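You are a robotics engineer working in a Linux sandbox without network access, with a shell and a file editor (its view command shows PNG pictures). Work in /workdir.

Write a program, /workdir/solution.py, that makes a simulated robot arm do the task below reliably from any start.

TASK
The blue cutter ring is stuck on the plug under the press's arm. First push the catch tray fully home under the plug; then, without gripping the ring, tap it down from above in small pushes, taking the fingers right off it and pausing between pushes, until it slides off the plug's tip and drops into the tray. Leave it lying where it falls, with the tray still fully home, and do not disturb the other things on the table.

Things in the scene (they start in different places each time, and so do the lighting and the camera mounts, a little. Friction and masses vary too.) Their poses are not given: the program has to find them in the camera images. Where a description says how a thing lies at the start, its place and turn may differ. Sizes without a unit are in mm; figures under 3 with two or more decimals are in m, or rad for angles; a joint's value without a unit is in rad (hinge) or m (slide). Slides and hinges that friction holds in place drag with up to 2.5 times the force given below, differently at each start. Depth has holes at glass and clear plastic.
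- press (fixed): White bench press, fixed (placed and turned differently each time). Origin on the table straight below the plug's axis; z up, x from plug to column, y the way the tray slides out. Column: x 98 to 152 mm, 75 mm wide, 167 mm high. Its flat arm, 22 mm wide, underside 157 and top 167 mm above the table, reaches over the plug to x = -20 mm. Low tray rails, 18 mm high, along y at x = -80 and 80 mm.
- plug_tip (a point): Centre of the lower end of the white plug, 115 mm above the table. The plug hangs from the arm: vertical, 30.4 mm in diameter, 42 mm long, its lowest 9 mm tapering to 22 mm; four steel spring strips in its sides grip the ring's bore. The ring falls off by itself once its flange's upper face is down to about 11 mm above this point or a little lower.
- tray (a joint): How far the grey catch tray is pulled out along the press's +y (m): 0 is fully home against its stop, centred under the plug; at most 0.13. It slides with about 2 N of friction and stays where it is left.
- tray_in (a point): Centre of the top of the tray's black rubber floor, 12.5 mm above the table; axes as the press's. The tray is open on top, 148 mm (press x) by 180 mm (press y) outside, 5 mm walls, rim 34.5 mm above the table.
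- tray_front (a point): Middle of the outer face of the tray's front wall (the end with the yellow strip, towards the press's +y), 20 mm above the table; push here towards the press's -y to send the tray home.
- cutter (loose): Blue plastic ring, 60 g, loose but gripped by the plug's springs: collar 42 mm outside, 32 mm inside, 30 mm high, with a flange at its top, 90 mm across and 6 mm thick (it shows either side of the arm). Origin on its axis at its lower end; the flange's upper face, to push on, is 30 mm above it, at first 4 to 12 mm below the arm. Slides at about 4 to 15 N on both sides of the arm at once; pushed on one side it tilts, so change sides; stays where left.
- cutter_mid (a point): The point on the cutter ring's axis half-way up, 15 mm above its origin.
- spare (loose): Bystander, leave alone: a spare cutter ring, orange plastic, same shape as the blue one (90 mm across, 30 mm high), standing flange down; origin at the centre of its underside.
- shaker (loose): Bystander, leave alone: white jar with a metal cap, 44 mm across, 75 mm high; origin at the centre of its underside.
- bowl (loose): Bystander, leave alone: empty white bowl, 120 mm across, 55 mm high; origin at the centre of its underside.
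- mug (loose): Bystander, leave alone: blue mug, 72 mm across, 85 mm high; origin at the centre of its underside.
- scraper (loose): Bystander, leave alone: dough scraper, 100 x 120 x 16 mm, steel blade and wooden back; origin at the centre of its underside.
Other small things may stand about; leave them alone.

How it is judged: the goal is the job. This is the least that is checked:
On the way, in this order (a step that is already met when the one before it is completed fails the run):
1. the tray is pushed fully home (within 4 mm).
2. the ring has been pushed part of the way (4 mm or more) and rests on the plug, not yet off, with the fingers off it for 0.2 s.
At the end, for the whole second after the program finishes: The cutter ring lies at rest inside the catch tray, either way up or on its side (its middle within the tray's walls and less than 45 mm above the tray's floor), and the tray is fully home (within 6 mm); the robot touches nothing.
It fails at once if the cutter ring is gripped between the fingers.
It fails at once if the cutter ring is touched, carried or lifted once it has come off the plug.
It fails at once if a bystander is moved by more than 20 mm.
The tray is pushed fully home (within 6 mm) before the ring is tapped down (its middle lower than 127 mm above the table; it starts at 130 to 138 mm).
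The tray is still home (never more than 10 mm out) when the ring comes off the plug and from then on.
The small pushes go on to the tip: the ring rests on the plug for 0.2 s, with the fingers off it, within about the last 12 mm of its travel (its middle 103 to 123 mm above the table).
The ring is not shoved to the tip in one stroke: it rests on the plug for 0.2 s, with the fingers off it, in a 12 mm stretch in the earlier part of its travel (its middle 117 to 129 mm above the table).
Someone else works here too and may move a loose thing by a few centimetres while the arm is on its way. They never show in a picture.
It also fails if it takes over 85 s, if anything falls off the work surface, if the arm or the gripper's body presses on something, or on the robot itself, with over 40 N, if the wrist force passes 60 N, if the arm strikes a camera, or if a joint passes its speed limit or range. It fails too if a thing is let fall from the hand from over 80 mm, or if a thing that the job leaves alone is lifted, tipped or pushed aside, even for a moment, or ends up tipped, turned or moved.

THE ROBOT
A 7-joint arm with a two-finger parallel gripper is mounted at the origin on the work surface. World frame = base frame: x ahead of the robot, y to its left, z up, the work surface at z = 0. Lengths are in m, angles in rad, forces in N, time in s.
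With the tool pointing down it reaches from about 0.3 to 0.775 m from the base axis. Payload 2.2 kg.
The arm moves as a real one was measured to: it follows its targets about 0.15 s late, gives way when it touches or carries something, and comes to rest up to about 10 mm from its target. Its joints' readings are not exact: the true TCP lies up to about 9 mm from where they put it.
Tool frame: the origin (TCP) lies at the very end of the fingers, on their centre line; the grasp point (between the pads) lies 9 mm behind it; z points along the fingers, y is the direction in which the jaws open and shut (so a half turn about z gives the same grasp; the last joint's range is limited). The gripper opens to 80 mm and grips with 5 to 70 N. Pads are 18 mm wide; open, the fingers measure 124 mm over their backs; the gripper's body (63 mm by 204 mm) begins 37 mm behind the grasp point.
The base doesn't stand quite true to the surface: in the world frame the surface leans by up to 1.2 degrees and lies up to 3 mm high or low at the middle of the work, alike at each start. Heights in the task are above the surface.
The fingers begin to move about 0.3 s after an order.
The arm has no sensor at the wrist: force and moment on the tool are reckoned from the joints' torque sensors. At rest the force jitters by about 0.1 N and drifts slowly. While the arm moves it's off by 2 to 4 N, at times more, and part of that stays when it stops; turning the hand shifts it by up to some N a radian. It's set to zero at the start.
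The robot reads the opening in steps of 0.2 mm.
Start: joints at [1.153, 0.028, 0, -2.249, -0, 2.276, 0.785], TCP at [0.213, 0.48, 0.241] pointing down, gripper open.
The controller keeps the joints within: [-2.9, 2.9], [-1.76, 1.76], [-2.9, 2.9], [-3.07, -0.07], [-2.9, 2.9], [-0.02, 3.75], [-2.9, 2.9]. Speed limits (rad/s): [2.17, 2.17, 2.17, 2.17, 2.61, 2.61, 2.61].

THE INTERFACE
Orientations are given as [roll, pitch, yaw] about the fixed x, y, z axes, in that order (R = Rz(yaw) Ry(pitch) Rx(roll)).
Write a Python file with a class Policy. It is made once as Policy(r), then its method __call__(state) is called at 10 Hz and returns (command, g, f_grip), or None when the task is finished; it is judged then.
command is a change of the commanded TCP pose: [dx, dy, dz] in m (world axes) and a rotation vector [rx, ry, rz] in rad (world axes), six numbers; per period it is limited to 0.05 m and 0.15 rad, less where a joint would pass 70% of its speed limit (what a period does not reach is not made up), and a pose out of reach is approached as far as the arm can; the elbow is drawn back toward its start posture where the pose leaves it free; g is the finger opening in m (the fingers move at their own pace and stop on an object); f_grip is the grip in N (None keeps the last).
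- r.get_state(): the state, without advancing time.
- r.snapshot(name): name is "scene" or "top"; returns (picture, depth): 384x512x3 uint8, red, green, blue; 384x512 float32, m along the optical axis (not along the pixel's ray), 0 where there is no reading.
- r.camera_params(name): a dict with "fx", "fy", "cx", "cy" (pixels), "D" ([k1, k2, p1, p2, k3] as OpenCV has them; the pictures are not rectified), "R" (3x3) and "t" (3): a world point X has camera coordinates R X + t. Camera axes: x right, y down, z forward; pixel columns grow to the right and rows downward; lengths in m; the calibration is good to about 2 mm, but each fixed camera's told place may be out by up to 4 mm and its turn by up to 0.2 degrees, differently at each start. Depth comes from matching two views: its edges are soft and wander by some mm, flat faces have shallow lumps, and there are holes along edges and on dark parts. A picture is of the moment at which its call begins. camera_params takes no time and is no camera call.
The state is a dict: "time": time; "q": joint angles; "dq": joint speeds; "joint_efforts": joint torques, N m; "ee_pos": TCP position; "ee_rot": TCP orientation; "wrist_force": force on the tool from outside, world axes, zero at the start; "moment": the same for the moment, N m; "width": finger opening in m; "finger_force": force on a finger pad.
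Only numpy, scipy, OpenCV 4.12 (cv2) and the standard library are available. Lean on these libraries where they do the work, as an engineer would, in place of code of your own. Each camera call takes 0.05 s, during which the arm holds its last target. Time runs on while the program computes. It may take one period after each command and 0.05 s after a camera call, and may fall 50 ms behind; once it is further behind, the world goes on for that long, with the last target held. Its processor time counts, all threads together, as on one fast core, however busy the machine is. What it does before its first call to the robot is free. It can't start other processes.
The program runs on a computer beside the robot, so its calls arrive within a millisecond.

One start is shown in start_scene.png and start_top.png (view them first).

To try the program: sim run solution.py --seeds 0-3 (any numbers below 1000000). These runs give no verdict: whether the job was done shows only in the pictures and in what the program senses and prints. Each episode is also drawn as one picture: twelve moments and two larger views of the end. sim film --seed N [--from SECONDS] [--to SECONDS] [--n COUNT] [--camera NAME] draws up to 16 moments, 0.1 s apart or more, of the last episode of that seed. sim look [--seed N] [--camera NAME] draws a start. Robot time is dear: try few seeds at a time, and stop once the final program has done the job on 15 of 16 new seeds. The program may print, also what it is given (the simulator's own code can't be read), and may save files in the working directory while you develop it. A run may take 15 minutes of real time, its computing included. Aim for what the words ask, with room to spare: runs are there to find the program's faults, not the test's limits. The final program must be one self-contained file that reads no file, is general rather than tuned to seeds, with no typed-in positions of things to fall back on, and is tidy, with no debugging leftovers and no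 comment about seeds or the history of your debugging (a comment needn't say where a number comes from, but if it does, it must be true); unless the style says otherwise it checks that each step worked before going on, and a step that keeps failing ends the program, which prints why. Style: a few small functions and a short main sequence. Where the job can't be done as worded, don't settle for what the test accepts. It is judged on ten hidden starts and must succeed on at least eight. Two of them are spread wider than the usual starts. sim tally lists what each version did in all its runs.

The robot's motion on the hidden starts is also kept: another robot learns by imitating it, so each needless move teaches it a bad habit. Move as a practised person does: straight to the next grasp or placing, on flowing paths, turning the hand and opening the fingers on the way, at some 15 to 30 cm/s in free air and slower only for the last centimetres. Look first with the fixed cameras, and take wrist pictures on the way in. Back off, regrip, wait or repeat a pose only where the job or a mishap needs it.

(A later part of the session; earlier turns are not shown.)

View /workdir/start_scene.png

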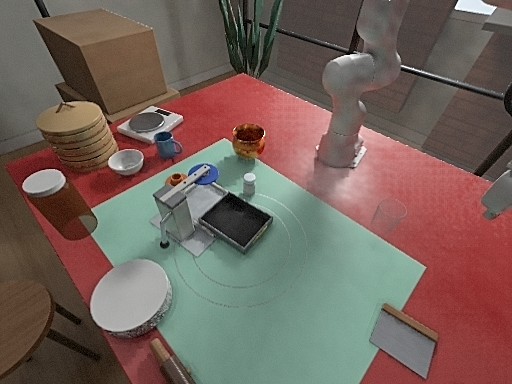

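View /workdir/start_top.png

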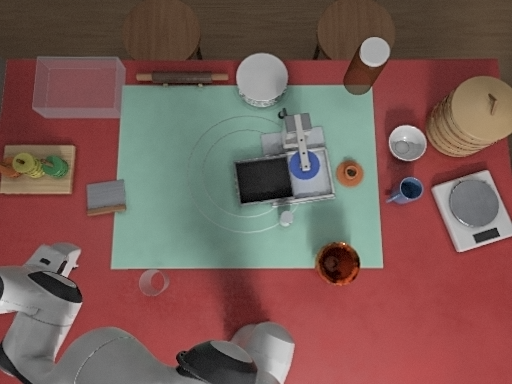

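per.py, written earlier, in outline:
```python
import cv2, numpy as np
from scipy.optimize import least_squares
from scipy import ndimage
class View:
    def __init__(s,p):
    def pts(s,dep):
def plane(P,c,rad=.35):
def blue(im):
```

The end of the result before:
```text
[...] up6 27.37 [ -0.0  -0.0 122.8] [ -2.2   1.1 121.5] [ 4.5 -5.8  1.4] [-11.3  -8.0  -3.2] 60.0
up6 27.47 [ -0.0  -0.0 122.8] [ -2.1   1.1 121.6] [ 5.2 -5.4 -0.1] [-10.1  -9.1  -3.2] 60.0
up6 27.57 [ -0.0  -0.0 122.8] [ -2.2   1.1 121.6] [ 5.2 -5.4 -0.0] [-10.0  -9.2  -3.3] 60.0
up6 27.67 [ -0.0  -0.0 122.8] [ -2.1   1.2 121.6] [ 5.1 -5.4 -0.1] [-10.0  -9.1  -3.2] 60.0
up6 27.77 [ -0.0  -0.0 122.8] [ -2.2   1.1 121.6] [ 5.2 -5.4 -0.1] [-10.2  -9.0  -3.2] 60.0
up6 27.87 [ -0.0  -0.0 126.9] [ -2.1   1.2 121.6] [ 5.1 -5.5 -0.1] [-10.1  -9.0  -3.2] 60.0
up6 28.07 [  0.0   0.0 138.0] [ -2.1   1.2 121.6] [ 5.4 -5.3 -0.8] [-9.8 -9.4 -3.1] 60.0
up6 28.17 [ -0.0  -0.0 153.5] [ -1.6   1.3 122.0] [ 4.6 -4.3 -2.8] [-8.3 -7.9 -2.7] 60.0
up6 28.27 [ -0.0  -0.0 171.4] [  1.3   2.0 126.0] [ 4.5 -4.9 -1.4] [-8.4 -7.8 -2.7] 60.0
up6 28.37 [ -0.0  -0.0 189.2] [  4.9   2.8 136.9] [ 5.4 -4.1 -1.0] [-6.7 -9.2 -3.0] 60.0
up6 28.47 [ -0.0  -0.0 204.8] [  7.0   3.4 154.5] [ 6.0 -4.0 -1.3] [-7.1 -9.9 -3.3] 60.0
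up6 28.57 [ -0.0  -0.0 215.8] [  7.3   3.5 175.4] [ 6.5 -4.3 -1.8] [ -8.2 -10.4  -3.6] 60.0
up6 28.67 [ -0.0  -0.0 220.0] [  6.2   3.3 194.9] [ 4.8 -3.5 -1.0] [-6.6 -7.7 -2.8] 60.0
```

View /workdir/pics/film_13_0.png

```bash
cd /workdir; cat > v2.py <<'E'
import pickle,numpy as np,cv2
from per import *
log,pics,info=pickle.load(open('data/exp1.pkl','rb'));o,F=info[:2]
V=View(info[5]); T=View(info[6])
t=[]
for tag,st,(im,dep),(im2,dep2) in pics[:8]:
    P=V.pts(dep); L=(P-o)@F
    m=(blue(im)>.14)&(np.hypot(L[...,0],L[...,1])<.05)&(L[...,2]>.09)
    print(tag,m.sum(),np.median(L[m][:,2]) if m.any() else 0)
    c=V.K@(V.p['R']@st['ee_pos']+V.p['t']);u,v=(c[:2]/c[2]).astype(int)
    s=np.s_[v-60:v+65,u-62:u+63]
    h=cv2.applyColorMap(np.clip(np.nan_to_num(L[...,2])/.3*255+10,0,255).astype(np.uint8),cv2.COLORMAP_TURBO); h[dep==0]=0
    a=[cv2.resize(x[s],None,fx=4,fy=4,interpolation=cv2.INTER_CUBIC) for x in (im[...,::-1],h)]
    t.append(np.hstack(a))
cv2.imwrite('z.png',np.vstack([np.hstack(t[k:k+2]) for k in range(0,8,2)]))
cv2.imwrite('z2.png',np.vstack([np.hstack([p[k][0][...,::-1] for p in pics[:4]]) for k in (2,3)]))
E
python3 v2.py
```

View /workdir/z.png

View /workdir/z2.png

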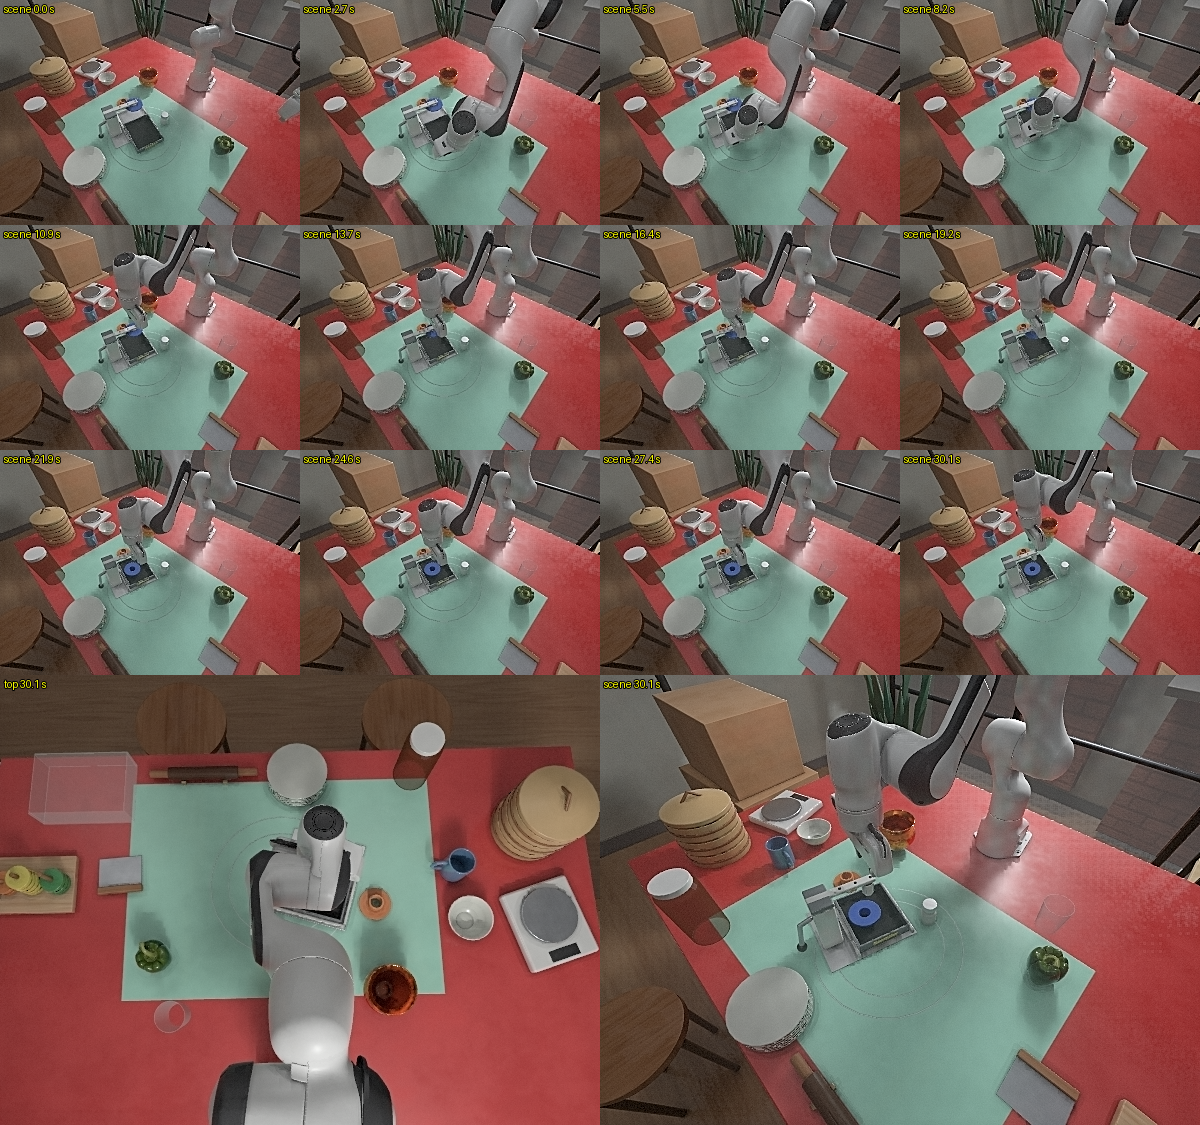

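```text
app 353 0.15008055566203457
push 101 0.15054034447562037
up 265 0.15028882251515158
up0 167 0.14488107408648418
up1 162 0.13945565105078572
up2 200 0.13382064927408172
up3 0 0
up4 0 0
```

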